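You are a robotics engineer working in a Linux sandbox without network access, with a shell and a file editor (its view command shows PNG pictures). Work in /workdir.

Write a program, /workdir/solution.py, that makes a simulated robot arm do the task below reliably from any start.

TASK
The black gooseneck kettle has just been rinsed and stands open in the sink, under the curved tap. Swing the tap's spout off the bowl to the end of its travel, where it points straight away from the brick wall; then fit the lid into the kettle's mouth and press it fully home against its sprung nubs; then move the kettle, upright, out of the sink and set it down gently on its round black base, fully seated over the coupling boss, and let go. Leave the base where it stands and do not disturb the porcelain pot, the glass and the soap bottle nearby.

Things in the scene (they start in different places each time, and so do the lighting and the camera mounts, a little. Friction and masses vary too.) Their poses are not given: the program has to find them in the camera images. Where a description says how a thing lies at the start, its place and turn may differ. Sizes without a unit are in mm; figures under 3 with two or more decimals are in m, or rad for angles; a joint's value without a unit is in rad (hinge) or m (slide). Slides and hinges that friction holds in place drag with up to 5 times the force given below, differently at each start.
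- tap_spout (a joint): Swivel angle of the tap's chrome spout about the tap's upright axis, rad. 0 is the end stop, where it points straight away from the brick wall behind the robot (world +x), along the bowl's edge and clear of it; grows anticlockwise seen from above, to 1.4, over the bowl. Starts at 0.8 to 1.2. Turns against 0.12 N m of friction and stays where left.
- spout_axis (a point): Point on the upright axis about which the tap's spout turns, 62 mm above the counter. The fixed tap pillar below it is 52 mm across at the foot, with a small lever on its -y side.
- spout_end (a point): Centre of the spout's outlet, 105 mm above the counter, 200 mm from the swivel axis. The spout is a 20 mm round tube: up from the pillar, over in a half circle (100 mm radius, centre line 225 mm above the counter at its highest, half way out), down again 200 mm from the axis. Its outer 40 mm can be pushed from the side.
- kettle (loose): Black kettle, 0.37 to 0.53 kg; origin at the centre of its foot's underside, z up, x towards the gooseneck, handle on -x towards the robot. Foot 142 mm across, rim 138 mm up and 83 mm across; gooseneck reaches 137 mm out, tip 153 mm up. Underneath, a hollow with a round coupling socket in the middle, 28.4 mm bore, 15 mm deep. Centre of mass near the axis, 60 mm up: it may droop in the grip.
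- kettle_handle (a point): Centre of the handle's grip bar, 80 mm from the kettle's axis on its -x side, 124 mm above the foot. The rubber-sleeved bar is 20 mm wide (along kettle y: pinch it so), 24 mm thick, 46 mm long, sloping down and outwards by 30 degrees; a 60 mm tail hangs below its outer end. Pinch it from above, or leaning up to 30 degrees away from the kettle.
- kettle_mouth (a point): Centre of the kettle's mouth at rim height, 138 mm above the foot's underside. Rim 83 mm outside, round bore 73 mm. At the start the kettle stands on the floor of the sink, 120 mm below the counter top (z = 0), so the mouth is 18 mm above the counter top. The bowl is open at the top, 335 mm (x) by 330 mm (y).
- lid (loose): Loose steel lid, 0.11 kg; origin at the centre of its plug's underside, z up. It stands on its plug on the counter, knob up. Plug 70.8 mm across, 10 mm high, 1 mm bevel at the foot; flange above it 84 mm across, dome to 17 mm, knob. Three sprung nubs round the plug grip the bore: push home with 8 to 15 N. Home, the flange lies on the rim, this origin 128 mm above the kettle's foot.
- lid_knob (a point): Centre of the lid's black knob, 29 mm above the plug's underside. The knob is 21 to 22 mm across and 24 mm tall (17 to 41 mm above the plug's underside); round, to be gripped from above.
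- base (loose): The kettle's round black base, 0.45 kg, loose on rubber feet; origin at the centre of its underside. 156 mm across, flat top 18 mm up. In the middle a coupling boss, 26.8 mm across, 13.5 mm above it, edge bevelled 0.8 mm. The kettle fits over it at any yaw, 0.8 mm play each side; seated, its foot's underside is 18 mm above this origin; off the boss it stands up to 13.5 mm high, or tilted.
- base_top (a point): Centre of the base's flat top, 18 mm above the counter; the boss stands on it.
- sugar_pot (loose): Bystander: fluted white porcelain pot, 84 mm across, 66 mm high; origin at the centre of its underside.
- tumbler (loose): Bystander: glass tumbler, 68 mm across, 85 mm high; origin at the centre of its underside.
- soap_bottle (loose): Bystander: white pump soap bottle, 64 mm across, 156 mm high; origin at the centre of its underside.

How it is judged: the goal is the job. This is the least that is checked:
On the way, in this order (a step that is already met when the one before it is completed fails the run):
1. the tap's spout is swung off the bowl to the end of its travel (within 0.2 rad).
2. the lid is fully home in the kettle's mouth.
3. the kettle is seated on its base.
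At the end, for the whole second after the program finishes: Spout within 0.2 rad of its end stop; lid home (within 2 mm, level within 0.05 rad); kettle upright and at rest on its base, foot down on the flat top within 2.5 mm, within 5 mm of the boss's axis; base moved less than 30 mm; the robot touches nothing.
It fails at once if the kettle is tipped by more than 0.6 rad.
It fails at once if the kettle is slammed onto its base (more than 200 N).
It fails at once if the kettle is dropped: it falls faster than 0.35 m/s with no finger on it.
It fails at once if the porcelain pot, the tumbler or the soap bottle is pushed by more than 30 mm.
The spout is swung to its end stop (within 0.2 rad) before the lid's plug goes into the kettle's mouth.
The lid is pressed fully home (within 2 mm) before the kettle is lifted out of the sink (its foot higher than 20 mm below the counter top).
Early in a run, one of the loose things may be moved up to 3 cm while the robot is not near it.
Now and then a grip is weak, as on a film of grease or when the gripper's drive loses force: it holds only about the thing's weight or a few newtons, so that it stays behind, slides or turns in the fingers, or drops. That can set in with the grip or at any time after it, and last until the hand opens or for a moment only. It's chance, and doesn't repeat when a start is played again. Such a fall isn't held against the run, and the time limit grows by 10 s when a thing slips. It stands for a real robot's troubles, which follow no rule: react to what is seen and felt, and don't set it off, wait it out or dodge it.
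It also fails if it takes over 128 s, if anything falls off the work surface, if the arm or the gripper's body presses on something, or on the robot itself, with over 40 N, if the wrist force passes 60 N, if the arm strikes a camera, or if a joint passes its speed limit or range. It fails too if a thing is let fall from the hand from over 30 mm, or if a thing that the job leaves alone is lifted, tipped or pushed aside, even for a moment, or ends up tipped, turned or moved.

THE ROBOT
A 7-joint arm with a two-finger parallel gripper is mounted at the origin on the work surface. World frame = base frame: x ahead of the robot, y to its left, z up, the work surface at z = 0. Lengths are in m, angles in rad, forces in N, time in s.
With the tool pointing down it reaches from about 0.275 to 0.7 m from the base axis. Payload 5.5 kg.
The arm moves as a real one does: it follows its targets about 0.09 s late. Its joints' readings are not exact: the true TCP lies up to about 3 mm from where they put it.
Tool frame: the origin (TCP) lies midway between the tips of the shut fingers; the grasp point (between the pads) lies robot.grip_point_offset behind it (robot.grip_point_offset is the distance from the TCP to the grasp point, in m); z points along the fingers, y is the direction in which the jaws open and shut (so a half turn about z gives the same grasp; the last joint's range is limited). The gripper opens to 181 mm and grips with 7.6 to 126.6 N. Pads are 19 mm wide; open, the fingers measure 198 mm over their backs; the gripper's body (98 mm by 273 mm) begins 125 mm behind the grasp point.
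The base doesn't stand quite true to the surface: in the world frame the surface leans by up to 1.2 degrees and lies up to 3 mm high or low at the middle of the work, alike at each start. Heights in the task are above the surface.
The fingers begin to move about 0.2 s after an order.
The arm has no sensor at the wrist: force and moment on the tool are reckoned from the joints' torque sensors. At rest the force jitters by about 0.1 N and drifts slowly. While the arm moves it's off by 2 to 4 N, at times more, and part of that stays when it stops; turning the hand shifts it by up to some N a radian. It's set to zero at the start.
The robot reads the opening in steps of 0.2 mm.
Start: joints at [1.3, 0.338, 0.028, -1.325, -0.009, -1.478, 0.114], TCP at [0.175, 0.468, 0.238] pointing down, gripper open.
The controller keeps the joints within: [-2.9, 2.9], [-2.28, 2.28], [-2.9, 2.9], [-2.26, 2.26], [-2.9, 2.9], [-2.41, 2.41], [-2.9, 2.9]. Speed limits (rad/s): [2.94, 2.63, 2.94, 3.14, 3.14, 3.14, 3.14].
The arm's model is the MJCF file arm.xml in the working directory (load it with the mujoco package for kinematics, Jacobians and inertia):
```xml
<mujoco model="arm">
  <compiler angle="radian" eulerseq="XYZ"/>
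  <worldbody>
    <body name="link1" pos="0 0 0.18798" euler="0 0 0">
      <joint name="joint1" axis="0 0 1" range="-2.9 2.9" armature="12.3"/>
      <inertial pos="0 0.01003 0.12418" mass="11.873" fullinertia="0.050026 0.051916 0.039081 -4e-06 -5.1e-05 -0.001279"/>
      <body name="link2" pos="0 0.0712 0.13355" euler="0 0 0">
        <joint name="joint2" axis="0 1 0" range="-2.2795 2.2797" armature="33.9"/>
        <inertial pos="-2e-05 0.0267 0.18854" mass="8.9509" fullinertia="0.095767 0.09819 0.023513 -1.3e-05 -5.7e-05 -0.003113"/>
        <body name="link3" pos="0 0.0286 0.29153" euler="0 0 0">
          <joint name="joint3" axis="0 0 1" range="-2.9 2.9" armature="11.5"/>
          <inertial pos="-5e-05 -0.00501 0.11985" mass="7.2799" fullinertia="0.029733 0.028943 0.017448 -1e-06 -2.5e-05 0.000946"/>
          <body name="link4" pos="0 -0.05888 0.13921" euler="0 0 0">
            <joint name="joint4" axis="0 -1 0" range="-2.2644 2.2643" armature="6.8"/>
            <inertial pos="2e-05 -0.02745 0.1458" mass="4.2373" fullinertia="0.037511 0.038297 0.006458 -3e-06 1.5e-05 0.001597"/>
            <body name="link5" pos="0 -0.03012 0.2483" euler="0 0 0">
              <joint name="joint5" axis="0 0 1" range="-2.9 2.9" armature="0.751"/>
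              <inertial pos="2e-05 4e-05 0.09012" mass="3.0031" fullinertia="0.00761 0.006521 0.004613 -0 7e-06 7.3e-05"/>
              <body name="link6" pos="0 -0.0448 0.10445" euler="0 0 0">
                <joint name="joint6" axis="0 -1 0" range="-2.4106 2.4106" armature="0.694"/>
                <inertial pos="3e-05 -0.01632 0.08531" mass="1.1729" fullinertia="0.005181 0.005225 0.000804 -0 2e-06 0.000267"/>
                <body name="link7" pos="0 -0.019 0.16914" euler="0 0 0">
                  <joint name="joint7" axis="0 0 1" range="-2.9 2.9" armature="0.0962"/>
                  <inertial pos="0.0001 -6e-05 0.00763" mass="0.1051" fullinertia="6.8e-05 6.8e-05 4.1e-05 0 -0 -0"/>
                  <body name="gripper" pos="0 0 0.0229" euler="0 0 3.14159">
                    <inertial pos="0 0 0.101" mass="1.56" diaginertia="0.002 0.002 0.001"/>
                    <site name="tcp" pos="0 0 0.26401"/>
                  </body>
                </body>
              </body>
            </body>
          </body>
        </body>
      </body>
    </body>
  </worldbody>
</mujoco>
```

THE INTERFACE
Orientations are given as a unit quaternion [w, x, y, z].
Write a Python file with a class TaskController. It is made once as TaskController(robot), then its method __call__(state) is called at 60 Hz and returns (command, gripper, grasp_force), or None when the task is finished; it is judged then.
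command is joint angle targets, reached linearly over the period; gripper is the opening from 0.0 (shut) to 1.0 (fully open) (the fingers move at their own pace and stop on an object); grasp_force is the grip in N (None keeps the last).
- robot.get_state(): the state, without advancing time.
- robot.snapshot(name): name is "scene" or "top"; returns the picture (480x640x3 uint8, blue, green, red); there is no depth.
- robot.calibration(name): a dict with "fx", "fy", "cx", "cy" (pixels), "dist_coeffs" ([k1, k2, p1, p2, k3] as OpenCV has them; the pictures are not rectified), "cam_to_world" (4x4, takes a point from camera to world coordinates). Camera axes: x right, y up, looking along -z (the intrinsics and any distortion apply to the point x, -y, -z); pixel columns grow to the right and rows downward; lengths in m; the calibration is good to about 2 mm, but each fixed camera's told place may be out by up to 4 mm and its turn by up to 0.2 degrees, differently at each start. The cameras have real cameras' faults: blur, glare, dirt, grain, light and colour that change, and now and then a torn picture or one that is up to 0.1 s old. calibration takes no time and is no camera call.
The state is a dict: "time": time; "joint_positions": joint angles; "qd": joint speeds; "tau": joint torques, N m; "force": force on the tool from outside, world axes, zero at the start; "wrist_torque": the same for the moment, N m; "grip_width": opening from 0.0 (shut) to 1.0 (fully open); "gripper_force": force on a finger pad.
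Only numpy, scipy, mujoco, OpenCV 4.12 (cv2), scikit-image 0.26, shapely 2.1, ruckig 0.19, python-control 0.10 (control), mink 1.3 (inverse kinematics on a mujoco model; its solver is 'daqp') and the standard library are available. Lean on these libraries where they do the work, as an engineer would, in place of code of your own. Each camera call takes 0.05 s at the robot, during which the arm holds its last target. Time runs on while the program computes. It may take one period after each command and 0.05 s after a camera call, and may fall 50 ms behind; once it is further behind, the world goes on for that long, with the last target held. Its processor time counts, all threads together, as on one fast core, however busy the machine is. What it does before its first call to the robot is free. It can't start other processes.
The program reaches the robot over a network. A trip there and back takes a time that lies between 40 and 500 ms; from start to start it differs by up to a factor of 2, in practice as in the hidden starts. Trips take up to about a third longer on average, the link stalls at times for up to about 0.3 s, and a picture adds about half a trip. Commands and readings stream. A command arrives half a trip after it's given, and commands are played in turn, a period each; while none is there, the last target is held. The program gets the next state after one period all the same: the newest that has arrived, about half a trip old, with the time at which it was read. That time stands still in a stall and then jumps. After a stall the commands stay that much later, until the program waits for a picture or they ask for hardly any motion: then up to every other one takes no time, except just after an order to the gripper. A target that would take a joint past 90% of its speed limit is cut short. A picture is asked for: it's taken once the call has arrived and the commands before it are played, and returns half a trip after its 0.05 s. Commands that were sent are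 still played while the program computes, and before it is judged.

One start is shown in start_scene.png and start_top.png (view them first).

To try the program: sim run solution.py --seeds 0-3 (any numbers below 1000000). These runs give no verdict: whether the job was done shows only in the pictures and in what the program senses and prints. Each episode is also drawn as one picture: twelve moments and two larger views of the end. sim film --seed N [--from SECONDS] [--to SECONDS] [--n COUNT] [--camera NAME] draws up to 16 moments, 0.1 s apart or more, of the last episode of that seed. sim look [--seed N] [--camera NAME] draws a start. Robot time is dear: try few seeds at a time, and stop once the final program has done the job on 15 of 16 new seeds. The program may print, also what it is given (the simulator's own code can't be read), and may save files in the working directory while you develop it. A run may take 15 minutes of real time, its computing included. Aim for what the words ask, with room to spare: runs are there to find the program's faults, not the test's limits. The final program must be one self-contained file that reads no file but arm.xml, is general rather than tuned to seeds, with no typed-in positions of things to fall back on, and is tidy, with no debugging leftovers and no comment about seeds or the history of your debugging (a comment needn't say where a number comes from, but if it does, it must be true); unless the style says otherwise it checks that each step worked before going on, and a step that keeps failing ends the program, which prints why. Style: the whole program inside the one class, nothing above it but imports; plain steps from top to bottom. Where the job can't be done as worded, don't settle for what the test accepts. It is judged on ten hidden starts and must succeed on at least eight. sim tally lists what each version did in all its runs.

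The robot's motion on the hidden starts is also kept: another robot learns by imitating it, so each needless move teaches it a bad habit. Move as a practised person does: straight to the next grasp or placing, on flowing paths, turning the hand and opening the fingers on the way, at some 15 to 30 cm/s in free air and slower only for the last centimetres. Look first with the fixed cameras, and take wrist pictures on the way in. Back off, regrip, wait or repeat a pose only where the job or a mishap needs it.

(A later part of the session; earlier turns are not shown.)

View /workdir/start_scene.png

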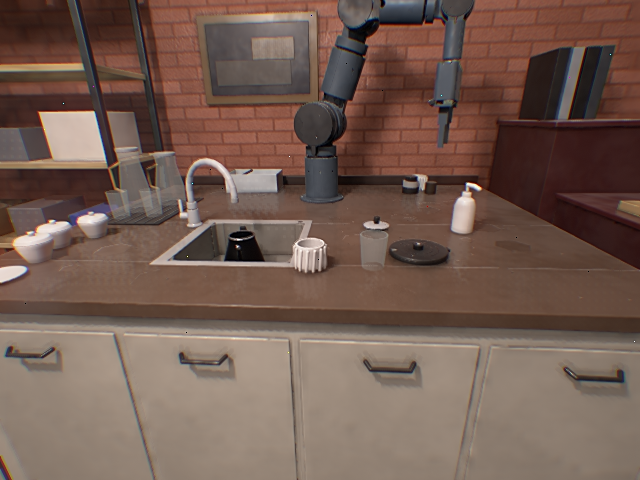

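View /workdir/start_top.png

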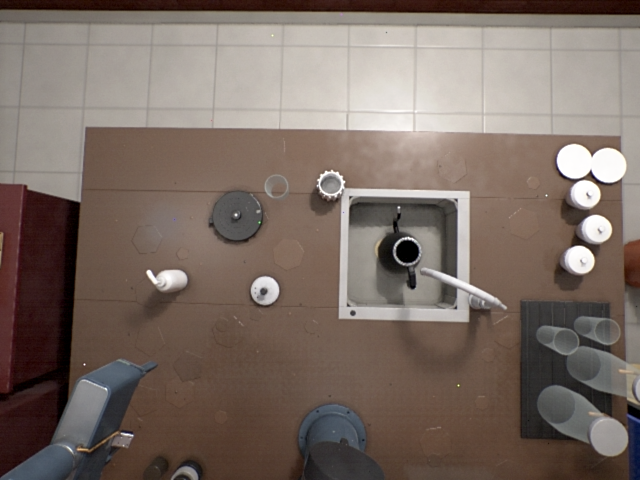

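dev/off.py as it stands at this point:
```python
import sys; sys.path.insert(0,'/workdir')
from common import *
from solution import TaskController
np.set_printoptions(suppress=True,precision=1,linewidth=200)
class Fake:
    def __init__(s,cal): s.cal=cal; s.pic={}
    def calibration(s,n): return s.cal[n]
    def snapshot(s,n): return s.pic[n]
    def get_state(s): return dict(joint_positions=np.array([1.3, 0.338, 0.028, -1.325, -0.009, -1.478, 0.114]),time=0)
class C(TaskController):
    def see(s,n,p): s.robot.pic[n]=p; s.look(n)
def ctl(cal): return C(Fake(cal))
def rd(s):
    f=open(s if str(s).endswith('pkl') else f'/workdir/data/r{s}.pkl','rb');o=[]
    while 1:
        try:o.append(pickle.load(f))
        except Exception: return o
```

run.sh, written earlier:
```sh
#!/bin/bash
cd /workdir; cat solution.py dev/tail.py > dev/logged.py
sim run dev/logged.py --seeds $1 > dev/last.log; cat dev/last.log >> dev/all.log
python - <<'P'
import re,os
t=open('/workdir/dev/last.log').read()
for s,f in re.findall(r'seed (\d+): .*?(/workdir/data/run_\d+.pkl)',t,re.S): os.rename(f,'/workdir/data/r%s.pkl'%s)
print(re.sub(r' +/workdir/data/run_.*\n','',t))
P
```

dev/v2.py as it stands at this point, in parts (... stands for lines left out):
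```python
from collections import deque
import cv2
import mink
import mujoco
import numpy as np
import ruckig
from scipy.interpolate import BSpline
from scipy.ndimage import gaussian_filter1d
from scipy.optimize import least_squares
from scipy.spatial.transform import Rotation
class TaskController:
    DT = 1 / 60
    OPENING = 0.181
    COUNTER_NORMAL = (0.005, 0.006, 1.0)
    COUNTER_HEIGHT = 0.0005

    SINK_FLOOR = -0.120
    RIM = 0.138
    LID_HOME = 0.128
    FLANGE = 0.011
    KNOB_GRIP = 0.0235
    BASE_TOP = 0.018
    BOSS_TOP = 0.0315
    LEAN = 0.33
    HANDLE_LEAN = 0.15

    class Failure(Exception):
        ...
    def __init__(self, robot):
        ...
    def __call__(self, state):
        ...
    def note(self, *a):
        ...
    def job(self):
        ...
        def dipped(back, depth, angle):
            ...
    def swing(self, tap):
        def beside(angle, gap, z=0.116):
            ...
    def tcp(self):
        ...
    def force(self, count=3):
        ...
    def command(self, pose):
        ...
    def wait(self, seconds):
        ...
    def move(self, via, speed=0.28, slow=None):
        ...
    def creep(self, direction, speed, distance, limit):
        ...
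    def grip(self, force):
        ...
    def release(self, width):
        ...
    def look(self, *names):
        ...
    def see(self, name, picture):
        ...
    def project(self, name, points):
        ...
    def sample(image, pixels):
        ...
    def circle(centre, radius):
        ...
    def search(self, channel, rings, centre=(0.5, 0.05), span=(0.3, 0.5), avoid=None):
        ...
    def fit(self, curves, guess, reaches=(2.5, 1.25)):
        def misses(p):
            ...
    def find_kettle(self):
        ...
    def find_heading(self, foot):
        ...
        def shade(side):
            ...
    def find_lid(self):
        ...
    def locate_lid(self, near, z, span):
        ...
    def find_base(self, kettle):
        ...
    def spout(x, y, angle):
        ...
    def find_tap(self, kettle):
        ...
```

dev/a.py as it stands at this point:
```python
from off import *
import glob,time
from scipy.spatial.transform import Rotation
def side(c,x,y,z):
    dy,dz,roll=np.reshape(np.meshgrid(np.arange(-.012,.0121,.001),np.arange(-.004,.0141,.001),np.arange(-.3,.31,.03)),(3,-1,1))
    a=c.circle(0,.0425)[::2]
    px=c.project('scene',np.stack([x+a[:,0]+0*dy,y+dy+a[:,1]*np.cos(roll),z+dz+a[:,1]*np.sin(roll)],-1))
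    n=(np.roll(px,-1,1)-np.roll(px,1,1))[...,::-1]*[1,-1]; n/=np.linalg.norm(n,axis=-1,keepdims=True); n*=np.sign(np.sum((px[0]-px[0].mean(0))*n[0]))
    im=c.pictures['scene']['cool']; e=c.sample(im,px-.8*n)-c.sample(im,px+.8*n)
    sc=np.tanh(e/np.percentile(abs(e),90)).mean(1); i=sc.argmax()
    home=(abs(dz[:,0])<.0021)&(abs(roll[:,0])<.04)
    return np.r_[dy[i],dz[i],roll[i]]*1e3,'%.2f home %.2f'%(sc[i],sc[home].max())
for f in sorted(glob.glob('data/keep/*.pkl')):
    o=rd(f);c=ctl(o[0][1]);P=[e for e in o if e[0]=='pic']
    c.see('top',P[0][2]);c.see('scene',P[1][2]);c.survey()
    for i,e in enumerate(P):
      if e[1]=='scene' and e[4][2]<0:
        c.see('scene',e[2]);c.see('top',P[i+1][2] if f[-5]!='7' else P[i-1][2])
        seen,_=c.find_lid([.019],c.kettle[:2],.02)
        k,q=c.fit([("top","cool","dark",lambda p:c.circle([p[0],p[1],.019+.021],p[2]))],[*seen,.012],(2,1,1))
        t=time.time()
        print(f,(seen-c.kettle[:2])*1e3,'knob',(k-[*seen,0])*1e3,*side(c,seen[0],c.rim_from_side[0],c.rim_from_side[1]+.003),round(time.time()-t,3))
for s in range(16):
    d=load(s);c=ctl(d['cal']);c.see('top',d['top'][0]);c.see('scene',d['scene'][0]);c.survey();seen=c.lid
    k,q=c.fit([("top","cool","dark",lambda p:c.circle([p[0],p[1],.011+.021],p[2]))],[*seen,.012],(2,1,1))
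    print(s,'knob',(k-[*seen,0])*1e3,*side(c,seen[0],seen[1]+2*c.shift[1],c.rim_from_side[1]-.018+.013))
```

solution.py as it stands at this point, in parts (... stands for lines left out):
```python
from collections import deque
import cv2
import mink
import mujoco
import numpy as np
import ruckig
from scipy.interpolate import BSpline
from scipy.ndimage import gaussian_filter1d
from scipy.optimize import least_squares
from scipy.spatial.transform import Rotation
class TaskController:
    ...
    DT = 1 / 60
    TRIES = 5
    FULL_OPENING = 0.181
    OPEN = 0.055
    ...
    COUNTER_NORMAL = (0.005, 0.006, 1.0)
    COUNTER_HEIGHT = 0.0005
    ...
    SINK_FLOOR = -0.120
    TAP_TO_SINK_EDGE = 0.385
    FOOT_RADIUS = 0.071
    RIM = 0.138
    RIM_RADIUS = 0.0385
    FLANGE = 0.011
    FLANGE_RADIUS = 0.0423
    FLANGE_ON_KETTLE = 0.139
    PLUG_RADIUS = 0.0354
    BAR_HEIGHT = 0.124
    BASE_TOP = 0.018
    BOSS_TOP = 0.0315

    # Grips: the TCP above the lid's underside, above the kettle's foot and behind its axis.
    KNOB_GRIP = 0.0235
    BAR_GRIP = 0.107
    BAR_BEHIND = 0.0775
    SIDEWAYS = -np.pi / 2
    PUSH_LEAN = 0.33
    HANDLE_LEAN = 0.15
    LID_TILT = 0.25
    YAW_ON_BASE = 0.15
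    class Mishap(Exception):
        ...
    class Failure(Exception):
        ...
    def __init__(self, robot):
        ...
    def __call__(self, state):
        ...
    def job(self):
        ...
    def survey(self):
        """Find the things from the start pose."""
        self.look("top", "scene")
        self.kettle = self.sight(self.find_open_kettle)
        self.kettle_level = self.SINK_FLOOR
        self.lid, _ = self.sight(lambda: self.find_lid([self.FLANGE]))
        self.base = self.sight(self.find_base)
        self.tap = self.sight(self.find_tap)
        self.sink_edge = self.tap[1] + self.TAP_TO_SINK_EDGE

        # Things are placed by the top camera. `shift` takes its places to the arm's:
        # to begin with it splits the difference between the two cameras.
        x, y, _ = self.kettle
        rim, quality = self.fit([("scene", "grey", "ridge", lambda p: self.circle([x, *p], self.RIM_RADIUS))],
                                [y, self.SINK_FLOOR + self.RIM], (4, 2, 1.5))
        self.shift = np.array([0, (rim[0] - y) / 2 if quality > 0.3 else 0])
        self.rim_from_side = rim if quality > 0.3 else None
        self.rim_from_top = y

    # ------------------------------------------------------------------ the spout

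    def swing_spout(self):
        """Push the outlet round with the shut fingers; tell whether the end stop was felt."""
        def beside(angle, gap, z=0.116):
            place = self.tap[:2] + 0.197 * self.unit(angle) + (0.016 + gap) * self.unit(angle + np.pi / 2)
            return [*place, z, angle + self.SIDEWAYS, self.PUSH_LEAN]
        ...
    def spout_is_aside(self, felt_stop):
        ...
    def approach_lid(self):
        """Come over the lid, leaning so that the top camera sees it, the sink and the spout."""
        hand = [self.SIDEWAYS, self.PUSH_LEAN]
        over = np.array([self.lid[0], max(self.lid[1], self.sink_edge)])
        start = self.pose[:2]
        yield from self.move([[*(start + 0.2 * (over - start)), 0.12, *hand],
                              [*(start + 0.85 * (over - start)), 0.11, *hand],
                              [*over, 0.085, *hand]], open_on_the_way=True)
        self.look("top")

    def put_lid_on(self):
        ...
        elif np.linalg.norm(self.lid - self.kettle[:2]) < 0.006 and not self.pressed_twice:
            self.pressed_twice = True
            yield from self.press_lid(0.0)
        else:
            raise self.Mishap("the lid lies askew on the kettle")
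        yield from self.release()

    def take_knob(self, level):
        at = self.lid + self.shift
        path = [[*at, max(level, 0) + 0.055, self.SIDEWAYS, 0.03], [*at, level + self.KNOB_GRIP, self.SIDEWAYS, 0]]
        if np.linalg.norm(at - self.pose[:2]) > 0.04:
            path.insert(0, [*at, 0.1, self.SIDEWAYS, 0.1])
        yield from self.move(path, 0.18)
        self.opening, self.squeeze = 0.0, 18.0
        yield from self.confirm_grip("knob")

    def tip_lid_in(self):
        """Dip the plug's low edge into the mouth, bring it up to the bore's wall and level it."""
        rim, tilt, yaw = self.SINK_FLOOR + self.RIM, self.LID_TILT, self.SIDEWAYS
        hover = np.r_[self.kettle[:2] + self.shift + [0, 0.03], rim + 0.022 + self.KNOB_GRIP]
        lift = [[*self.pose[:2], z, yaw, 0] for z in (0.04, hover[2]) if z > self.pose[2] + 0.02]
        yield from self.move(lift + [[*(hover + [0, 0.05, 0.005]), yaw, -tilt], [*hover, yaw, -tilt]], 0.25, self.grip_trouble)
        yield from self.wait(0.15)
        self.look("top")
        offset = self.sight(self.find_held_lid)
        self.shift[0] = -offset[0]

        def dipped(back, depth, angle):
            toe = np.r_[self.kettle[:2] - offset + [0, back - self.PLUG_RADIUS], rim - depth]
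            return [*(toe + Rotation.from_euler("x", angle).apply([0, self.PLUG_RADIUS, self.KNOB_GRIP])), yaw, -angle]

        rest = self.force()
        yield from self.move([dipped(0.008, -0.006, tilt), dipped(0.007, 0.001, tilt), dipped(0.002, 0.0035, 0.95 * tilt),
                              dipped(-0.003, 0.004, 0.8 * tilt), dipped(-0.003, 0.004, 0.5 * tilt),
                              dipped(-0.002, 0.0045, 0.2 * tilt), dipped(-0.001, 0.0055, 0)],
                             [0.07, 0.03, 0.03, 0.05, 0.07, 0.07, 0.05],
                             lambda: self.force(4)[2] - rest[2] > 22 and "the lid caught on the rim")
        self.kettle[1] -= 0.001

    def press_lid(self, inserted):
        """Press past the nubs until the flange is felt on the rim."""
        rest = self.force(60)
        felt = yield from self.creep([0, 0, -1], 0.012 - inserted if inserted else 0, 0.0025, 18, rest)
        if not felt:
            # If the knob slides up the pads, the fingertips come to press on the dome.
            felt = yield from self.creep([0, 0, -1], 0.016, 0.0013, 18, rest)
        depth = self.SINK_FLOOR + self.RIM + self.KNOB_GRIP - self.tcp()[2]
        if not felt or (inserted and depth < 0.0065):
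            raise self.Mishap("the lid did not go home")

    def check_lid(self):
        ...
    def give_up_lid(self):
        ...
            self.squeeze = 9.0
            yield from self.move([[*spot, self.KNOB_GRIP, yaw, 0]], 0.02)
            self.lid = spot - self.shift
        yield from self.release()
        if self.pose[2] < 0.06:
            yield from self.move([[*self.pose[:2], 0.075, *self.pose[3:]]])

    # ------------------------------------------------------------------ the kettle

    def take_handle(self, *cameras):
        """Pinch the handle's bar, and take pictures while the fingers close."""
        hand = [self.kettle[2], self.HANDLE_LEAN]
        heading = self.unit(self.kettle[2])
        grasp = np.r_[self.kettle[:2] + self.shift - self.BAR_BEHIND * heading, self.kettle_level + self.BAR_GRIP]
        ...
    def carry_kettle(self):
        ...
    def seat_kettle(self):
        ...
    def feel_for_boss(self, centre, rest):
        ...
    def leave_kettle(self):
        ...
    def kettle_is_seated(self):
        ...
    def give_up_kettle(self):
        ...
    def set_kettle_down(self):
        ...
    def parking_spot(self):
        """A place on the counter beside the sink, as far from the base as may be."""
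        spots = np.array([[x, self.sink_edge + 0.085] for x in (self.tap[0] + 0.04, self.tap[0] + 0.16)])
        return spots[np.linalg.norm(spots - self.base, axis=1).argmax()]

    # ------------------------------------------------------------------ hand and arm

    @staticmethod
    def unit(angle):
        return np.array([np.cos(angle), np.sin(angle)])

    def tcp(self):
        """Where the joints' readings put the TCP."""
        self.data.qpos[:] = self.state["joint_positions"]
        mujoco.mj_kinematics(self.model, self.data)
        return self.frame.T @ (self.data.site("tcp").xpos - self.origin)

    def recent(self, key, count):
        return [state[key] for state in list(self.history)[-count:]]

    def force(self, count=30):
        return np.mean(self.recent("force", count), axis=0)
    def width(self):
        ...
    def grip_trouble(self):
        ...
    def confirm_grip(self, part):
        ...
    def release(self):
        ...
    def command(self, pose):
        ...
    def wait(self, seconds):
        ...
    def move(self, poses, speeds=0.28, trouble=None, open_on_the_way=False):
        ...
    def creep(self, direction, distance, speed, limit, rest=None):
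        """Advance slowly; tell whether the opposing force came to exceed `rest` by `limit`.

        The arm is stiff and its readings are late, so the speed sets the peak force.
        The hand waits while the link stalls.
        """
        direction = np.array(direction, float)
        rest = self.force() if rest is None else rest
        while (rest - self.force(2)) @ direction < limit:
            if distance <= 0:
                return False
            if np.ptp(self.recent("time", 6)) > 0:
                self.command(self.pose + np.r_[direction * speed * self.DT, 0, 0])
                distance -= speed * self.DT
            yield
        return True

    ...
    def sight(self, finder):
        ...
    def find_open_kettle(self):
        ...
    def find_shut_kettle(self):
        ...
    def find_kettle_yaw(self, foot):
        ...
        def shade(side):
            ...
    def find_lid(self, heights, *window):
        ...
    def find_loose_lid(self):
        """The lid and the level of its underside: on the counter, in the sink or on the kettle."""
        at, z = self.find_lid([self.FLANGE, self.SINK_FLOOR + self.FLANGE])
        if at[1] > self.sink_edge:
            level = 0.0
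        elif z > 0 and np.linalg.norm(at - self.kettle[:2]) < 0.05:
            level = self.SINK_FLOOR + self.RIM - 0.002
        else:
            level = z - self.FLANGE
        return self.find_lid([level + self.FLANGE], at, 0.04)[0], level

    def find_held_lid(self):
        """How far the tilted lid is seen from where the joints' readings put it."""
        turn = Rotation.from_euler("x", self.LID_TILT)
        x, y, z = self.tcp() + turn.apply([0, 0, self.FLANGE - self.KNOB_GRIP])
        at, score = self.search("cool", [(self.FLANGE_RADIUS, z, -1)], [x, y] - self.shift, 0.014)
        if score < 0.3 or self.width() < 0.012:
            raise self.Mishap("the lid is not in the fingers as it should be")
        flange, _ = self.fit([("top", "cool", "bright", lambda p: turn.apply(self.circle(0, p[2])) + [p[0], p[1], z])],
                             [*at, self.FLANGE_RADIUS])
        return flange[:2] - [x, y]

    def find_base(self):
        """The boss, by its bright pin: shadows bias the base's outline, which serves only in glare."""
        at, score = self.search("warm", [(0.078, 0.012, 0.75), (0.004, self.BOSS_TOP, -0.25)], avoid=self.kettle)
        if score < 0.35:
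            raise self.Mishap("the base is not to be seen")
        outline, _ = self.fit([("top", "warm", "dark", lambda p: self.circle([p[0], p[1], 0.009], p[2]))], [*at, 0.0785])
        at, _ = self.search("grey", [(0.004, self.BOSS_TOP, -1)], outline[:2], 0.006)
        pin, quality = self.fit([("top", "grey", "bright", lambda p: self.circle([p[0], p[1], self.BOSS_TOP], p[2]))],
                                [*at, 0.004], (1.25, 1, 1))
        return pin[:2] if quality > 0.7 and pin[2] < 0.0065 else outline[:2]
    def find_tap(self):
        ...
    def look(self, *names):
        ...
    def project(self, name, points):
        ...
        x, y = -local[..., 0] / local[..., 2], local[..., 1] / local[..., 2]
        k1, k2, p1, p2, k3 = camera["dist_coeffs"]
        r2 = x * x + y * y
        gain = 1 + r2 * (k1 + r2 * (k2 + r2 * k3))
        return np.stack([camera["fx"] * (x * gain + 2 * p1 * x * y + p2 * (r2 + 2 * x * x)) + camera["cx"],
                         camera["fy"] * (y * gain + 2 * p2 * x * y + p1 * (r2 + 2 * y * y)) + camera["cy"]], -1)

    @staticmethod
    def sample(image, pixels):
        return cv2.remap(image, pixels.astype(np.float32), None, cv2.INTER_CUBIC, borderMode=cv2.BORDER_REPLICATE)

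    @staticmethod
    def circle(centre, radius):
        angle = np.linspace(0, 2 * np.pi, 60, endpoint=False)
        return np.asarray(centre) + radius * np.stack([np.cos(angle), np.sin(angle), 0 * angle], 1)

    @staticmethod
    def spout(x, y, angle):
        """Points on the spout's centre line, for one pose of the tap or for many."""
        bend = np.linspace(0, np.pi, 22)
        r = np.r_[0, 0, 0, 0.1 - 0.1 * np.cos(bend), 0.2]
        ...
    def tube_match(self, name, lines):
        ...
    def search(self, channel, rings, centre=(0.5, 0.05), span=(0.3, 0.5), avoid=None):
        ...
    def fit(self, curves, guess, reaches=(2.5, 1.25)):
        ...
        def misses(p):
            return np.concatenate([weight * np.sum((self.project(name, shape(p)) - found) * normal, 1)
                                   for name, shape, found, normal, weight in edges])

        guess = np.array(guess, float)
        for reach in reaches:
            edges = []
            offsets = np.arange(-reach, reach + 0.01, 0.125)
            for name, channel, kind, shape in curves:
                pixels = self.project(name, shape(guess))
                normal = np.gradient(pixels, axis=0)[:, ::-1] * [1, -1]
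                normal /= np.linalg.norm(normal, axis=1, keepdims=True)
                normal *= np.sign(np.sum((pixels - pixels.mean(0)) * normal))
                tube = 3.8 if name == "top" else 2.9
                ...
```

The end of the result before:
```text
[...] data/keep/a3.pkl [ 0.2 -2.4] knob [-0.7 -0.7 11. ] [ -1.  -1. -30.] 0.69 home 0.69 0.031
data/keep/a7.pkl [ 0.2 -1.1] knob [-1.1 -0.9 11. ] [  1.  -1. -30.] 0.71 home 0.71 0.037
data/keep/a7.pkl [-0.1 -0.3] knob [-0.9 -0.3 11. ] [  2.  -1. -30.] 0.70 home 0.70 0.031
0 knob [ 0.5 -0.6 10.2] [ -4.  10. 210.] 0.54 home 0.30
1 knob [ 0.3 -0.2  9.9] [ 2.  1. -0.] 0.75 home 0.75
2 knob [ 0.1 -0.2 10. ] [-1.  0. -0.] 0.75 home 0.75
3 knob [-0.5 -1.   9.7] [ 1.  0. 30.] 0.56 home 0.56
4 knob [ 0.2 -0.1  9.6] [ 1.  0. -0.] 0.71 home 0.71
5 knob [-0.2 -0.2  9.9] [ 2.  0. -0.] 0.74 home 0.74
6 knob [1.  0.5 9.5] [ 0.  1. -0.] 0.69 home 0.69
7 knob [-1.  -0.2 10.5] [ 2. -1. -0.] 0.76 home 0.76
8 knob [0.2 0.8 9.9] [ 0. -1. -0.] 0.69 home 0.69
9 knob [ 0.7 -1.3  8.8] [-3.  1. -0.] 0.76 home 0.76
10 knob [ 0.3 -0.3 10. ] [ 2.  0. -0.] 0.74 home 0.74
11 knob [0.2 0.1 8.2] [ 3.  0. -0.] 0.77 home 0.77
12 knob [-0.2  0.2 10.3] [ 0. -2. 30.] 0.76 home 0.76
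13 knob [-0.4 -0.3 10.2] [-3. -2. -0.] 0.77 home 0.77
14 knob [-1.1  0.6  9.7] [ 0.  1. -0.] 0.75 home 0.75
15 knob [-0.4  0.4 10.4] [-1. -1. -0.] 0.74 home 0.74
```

```bash
cd /workdir; cat > dev/edit.py <<'E'
def edit(*pairs):
    s=open('/workdir/solution.py').read()
    for p in pairs:
        if len(p)==2:
            assert s.count(p[0])==1,(s.count(p[0]),p[0]); s=s.replace(*p)
        else:
            a=s.index(p[0]); b=s.index(p[1],a); s=s[:a]+p[2]+s[b:]
    open('/workdir/solution.py','w').write(s)
E
cd dev; python - <<'E'
from edit import edit
edit(
("        self.shift = np.array([0, (rim[0]","    # ------------------------------------------------------------------ the spout",'''        if quality < 0.3:
            rim = [y, self.SINK_FLOOR + self.RIM]
        self.shift = np.array([0, (rim[0] - y) / 2])
        self.side_view_error = np.array(rim) - [y, self.SINK_FLOOR + self.RIM]
        self.side_view_slack = 0.0025 if quality >= 0.3 else 0.007

'''),
('''        over = np.array([self.lid[0], max''','''    def take_knob''','''        aside = max(0.02 - 0.2 * (self.lid[1] - self.cameras["top"]["cam_to_world"][1, 3]), 0)
        over = [self.lid[0], max(self.lid[1], self.sink_edge) + aside, 0.085, self.SIDEWAYS, self.PUSH_LEAN]
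        rise = [[*self.pose[:2], 0.085, *self.pose[3:]]] if self.pose[2] < 0.08 else []
        yield from self.move(rise + [over], open_on_the_way=True)
        self.look("top")

    def put_lid_on(self):
        self.lid, level = self.sight(self.find_loose_lid)
        if level > 0:
            yield from self.mend_lid()
        else:
            self.kettle = self.sight(self.find_open_kettle)
            yield from self.take_knob(self.lid, level)
            yield from self.tip_lid_in()
            yield from self.press_lid(0.0065)
            if self.tcp()[2] > self.SINK_FLOOR + self.RIM + self.KNOB_GRIP - 0.0065:
                raise self.Mishap("the lid stopped short of home")
        yield from self.release()

    def mend_lid(self):
        """After a mishap the lid lies on the kettle: leave it if home, press it if level, else take it off."""
        self.look("scene")
        centre, knob, proud, askew = self.sight(lambda: self.inspect_lid(self.lid))
        if proud or askew:
            yield from self.take_knob(knob, self.SINK_FLOOR + self.LID_HOME + max(proud, 0.004))
            if askew or self.pressed_twice:
                raise self.Mishap("the lid has to come off the kettle")
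            self.pressed_twice = True
            yield from self.press_lid(0.0)
        self.kettle[:2] = centre

'''),
('''        hand = [self.SIDEWAYS, self.PUSH_LEAN]
        aside''','''        aside'''),
('''    def take_knob(self, level):
        at = self.lid + self.shift''','''    def take_knob(self, knob, level):
        at = knob + self.shift'''),
("    def press_lid(","    # ------------------------------------------------------------------ the kettle",'''    def press_lid(self, to_go):
        """Press past the nubs until the flange is felt on the rim, which is expected within `to_go`."""
        rest = self.force(60)
        felt = yield from self.creep([0, 0, -1], to_go, 0.0025, 18, rest)
        if not felt:
            # If the knob slides up the pads, the fingertips come to press on the dome.
            felt = yield from self.creep([0, 0, -1], 0.014, 0.0013, 18, rest)
        if not felt:
            raise self.Mishap("the lid was not felt to go home")

    def check_lid(self):
        """With the hand at the handle, see that the lid lies flat on the rim."""
        _, _, proud, askew = self.sight(lambda: self.inspect_lid(self.kettle[:2]))
        if proud or askew:
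            raise self.Mishap("the lid does not lie flat on the rim")

    def give_up_lid(self):
        """Stand the lid on the counter if it is still in the fingers, and open them."""
        x, y, z, yaw, lean = self.pose
        if self.held == "knob" and self.width() > 0.012:
            spot = [x, max(y, self.sink_edge + 0.04)]
            if spot[1] > y + 0.02:
                yield from self.move([[x, y, 0.075, yaw, lean], [*spot, 0.075, yaw, 0], [*spot, self.KNOB_GRIP + 0.02, yaw, 0]], 0.2)
            self.squeeze = 9.0
            yield from self.move([[*spot, (self.pose[2] + self.KNOB_GRIP) / 2, yaw, 0], [*spot, self.KNOB_GRIP, yaw, 0]], [0.08, 0.02])
            self.lid = spot - self.shift
        yield from self.release()

'''),
("    FLANGE_ON_KETTLE = 0.139\n","    LID_HOME = 0.128\n    FLANGE_ON_KETTLE = LID_HOME + FLANGE\n"),
('''        at, z = self.find_lid([self.FLANGE, self.SINK''','''    def find_held_lid''','''        at, z = self.find_lid([self.FLANGE, self.SINK_FLOOR + self.FLANGE])
        level = 0.0
        if at[1] < self.sink_edge:
            at, z = self.find_lid([self.SINK_FLOOR + self.FLANGE_ON_KETTLE], at, 0.04)
            on_kettle = np.linalg.norm(at - self.kettle[:2]) < 0.05
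            level = self.SINK_FLOOR + (self.LID_HOME if on_kettle else 0)
        return self.find_lid([level + self.FLANGE], at, 0.05)[0], level

    def inspect_lid(self, near):
        """The lid on the kettle in the sink: its centre, its knob, how far it stands proud, and whether it is askew."""
        z = self.SINK_FLOOR + self.FLANGE_ON_KETTLE
        centre, _ = self.find_lid([z], near, 0.02)
        knob, _ = self.fit([("top", "cool", "dark", lambda p: self.circle([p[0], p[1], z + 0.021], p[2]))], [*centre, 0.012], (2, 1, 1))

        # From the side: does a raised or rolled flange match clearly better than one that is home?
        across, up, roll = np.reshape(np.meshgrid(np.linspace(-0.012, 0.012, 25), np.linspace(-0.007, 0.014, 22),
                                                  np.linspace(-0.3, 0.3, 21)), (3, -1, 1))
        x, y, _ = self.circle(0, self.FLANGE_RADIUS)[::2].T
        flanges = np.stack(np.broadcast_arrays(x, across + y * np.cos(roll), up + y * np.sin(roll)), -1)
        pixels = self.project("scene", flanges + np.r_[centre, z + 0.003] + np.r_[0, self.side_view_error])
        image, outwards = self.pictures["scene"]["cool"], 0.8 * self.normals(pixels)
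        edges = self.sample(image, pixels - outwards) - self.sample(image, pixels + outwards)
        match = np.tanh(edges / max(np.percentile(abs(edges), 90), 1.0)).mean(1)
        best = match.argmax()
        home = ((abs(up) < self.side_view_slack) & (abs(roll) < 0.04))[:, 0]
        amiss = match[best] > match[home].max() + 0.08
        askew = np.linalg.norm(knob[:2] - centre) > 0.004 or (amiss and abs(roll[best, 0]) > 0.1)
        return centre, knob[:2], max(up[best, 0], 0.001) if amiss else 0.0, askew

'''),
('''                normal = np.gradient(pixels, axis=0)''','''                tube = 3.8''','''                normal = self.normals(pixels)
'''),
('''    @staticmethod
    def circle(''','''    @staticmethod
    def normals(pixels):
        """Outward unit normals along curves in a picture."""
        normal = np.gradient(pixels, axis=-2)[..., ::-1] * [1, -1]
        normal /= np.linalg.norm(normal, axis=-1, keepdims=True)
        return normal * np.sign(np.sum((pixels - pixels.mean(-2, keepdims=True)) * normal))

    @staticmethod
    def circle('''),
('''            if np.ptp(self.recent("time", 6))''','''            if self.held and self.width() < 0.012:
                raise self.Mishap(f"the {self.held} slipped out of the fingers")
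            if np.ptp(self.recent("time", 6))'''),
('dipped(0.002, 0.0035, 0.95 * tilt)','dipped(0.002, 0.003, 0.95 * tilt)'),
('dipped(-0.003, 0.004, 0.8 * tilt)','dipped(-0.0025, 0.0035, 0.8 * tilt)'),
('dipped(-0.003, 0.004, 0.5 * tilt)','dipped(-0.0025, 0.0035, 0.5 * tilt)'),
)
E
cd ..; cat > dev/a.py <<'E'
from off import *
import glob
for f in sorted(glob.glob('data/keep/*.pkl')):
    o=rd(f);c=ctl(o[0][1]);P=[e for e in o if e[0]=='pic']
    c.see('top',P[0][2]);c.see('scene',P[1][2]);c.survey()
    for i,e in enumerate(P):
      if e[1]=='scene' and e[4][2]<0:
        c.see('scene',e[2]);c.see('top',P[i+1][2] if f[-5]!='7' else P[i-1][2]); print(f,c.inspect_lid(c.kettle[:2])[2:],c.find_loose_lid())
E
python dev/a.py; dev/run.sh 5,6,9,11,13
```

```text
data/keep/a0.pkl (0.0, np.False_) (array([ 0.5, -0.2]), 0.008000000000000007)
data/keep/a1.pkl (0.0, np.False_) (array([ 0.6, -0.2]), 0.008000000000000007)
data/keep/a2.pkl (np.float64(0.007), np.True_) (array([ 0.5, -0.2]), 0.008000000000000007)
data/keep/a3.pkl (0.0, np.False_) (array([ 0.5, -0.3]), 0.008000000000000007)
data/keep/a7.pkl (0.0, np.False_) (array([ 0.5, -0.2]), 0.008000000000000007)
data/keep/a7.pkl (0.0, np.False_) (array([ 0.5, -0.2]), 0.008000000000000007)
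seed 5: ran (39.03 s, 0.47 s of it while the program computed)
  peaks (forces smoothed over 0.04 s; joint_speed as a share of its limit): {'wrist_N': 26.98, 'joint_speed': 0.6}
  printed:
    1.1 survey find_open_kettle [ 553.4 -230.1  -70. ] s0.57 q0.83
    1.1 survey <lambda> [463.2 138.5] 11. s0.91 q1.00
    1.1 survey find_base [475.2 362.6] s0.58 q0.58 s0.77 q1.00
    1.1 survey find_tap [ 427.  -403.9 1149.3] q0.63
    8.0 creep True [ 623.7 -387.   116.1] [3.8 3.4 1.6] q0.70(dz0.8)
    11.1 spout True 120. 
    11.1 put_lid_on find_loose_lid [463.2 138.8] 0. s0.76 s0.71 q0.82 s0.73 q0.82
    11.1 put_lid_on find_open_kettle [ 553.3 -230.   -70. ] s0.57 q0.83
    16.1 tip_lid_in find_held_lid [0.7 0.6] s0.70 q0.83
    21.3 creep False [ 553.2 -232.4   31.6] [ 3.7 -8.1 13.3] 
    21.7 creep True [ 553.3 -232.5   31.5] [ 1.4 -6.4 23.6] 
    25.3 check_lid <lambda> [ 553.9 -231.3] [ 553.8 -233. ] 0. False s0.77 q1.00 q0.85
    25.3 carry_kettle find_base [475.3 362.5] s0.57 q0.57 s0.72 q1.00
    30.6 seat_kettle <lambda> [475.  361.5] 185.2 s0.60 q0.72
    33.9 creep False [398.4 349.6 129.6] [ 4.8 -3.3 -4. ] 
    35.3 creep True [398.3 349.7 125.7] [-0.  -3.   3.8] 
    37.6 END [-0.3  1. ] s0.57 q0.65
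    Done: spout at its stop, lid home, kettle seated
seed 6: ran (34.7 s, 0.49 s of it while the program computed)
  peaks (forces smoothed over 0.04 s; joint_speed as a share of its limit): {'wrist_N': 23.5, 'joint_speed': 0.64}
  printed:
    0.6 survey find_open_kettle [ 551.6 -176.7  145. ] s0.46 q0.58
    0.6 survey <lambda> [495.8  85.1] 11. s0.81 q1.00
    0.6 survey find_base [504.6 320.3] s0.50 q0.50 s0.78 q1.00
    0.6 survey find_tap [ 418.5 -432.6  843.9] q0.65
    7.1 creep True [ 615.2 -414.6  115.7] [-3.4 -1.7 -1.9] q0.48(dz0.6)
    10.0 spout True -30. 
    10.0 put_lid_on find_loose_lid [495.7  85.2] 0. s0.75 s0.69 q0.87 s0.74 q0.88
    10.0 put_lid_on find_open_kettle [ 551.2 -176.5  145. ] s0.46 q0.67
    14.3 tip_lid_in find_held_lid [0.6 1.9] s0.57 q0.88
    19.3 creep True [ 551.8 -179.3   34.7] [-9.2 -2.  18.8] 
    22.6 check_lid <lambda> [ 551.9 -177.2] [ 550.1 -176.5] 0. False s0.76 q0.90 q0.98
    22.6 carry_kettle find_base [504.4 320.5] s0.49 q0.48 s0.76 q1.00
    27.3 seat_kettle <lambda> [501.5 319.6] 184.5 s0.76 q1.00
    30.6 creep False [430.  307.  128.8] [ 2.  -4.4 -3.4] 
    31.6 creep True [429.8 307.  126. ] [-5.  -3.7  5.3] 
    33.3 END [-0.4  0.5] s0.75 q1.00
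    Done: spout at its stop, lid home, kettle seated
seed 9: ran (45.41 s, 0.24 s of it while the program computed)
  peaks (forces smoothed over 0.04 s; joint_speed as a share of its limit): {'wrist_N': 37.23, 'joint_speed': 0.3}
  printed:
    0.6 survey find_open_kettle [ 586.4 -200.1  290. ] s0.54 q0.95
    0.6 survey <lambda> [512.7 148.7] 11. s0.71 q1.00
    0.6 survey find_base [429.9 289.5] s0.56 q0.67 s0.66 q0.93
    0.6 survey find_tap [ 432.4 -430.6 1170.5] q0.75
    8.5 creep True [ 628.9 -418.7  116.1] [-5.5  7.2 -2.9] q0.98(dz1.4)
    11.5 spout True 220. 
    Again: the spout is not at its end stop
    16.6 creep True [ 629.1 -418.7  115.9] [-5.4  5.4  1.3] 
    19.7 spout True 280. 
    Again: the spout is not at its end stop
    24.8 creep True [ 628.9 -418.7  116.1] [-4.5  6.3 -1.1] 
    27.8 spout True 240. 
    Again: the spout is not at its end stop
    32.8 creep True [ 628.8 -418.7  116.1] [-5.7  7.  -2.3] 
    35.8 spout True 230. 
    Again: the spout is not at its end stop
    40.9 creep True [ 628.9 -418.7  116. ] [-4.6  5.4  0.4] 
    44.0 spout True 280. 
    Again: the spout is not at its end stop
    Stopped: the spout will not go to its end stop
seed 11: ran (38.69 s, 0.47 s of it while the program computed)
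  peaks (forces smoothed over 0.04 s; joint_speed as a share of its limit): {'wrist_N': 31.4, 'joint_speed': 0.52}
  printed:
    1.0 survey find_open_kettle [ 515.2 -240.2 -340. ] s0.49 q0.87
    1.0 survey <lambda> [556.9  85.9] 11. s0.77 q1.00
    1.0 survey find_base [477.7 284.3] s0.50 q0.45 s0.44 q1.00
    1.0 survey find_tap [ 402.  -428.3 1142.6] q0.63
    7.3 creep True [ 599.8 -405.1  115.6] [ 1.9 11.5 -2.1] q0.77(dz-2.2)
    10.3 spout True 30. 
    10.3 put_lid_on find_loose_lid [557.2  85.7] 0. s0.84 s0.83 q0.85 s0.80 q0.85
    10.3 put_lid_on find_open_kettle [ 515.5 -241.  -340. ] s0.57 q1.00
    15.2 tip_lid_in find_held_lid [-4.   4.5] s0.54 q0.77
    20.6 creep False [ 521.2 -246.9   34.2] [-1.1  5.1  4.4] 
    21.8 creep True [ 520.5 -246.5   32.1] [-5.8 10.9 18.6] 
    25.4 check_lid <lambda> [ 515.  -242.6] [ 515.9 -244.2] 0. False s0.73 q1.00 q0.95
    25.4 carry_kettle find_base [477.6 284.3] s0.55 q0.52 s0.71 q1.00
    30.3 seat_kettle <lambda> [475.2 281.1] 184.5 s0.68 q0.98
    33.6 creep False [407.4 270.6 130. ] [ 1.4 -0.7 -2. ] 
    35.0 creep True [407.2 270.5 125.6] [-2.4 -1.7  4.5] 
    37.2 END [-0.3  0.2] s0.67 q1.00
    Done: spout at its stop, lid home, kettle seated
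seed 13: ran (43.01 s, 0.48 s of it while the program computed)
  peaks (forces smoothed over 0.04 s; joint_speed as a share of its limit): {'wrist_N': 34.17, 'joint_speed': 0.64}
  printed:
    0.9 survey find_open_kettle [ 558.  -223.6  100. ] s0.52 q1.00
    0.9 survey <lambda> [486.9 136.3] 11. s0.85 q1.00
    0.9 survey find_base [626.7 224.6] s0.59 q0.62 s0.79 q1.00
    0.9 survey find_tap [ 435.5 -395.1 1202.8] q0.73
    9.2 creep True [ 632.1 -383.9  116.1] [11.3 12.2  1.3] q0.88(dz2.4)
    12.3 spout True -0. 
    12.3 put_lid_on find_loose_lid [486.9 136.4] 0. s0.75 s0.72 q0.83 s0.74 q0.82
    12.3 put_lid_on find_open_kettle [ 557.9 -223.6  105. ] s0.51 q1.00
    17.4 tip_lid_in find_held_lid [ 3.6 -1.4] s0.67 q0.83
    22.9 creep False [ 555.8 -223.6   34.2] [ 4.3  3.1 14.4] 
    26.0 creep True [ 554.8 -223.7   31. ] [-2.   5.6 23.5] 
    29.8 check_lid <lambda> [ 557.4 -221.9] [ 557.4 -222.6] 0. False s0.76 q0.90 q0.97
    29.8 carry_kettle find_base [626.8 224.7] s0.59 q0.60 s0.80 q1.00
    34.5 seat_kettle <lambda> [624.9 229.1] 184.9 s0.79 q1.00
    37.9 creep False [548.2 208.6 129.7] [ 2.1  4.4 -4.6] 
    39.3 creep True [548.2 208.5 125.5] [-2.2  2.8  4.7] 
    41.5 END [0.  0.4] s0.79 q1.00
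    Done: spout at its stop, lid home, kettle seated
seed 5 drawn, picture: /workdir/pics/film_36_5.png
seed 6 drawn, picture: /workdir/pics/film_36_6.png
seed 9 drawn, picture: /workdir/pics/film_36_9.png
seed 11 drawn, picture: /workdir/pics/film_36_11.png
seed 13 drawn, picture: /workdir/pics/film_36_13.png
5 run
```

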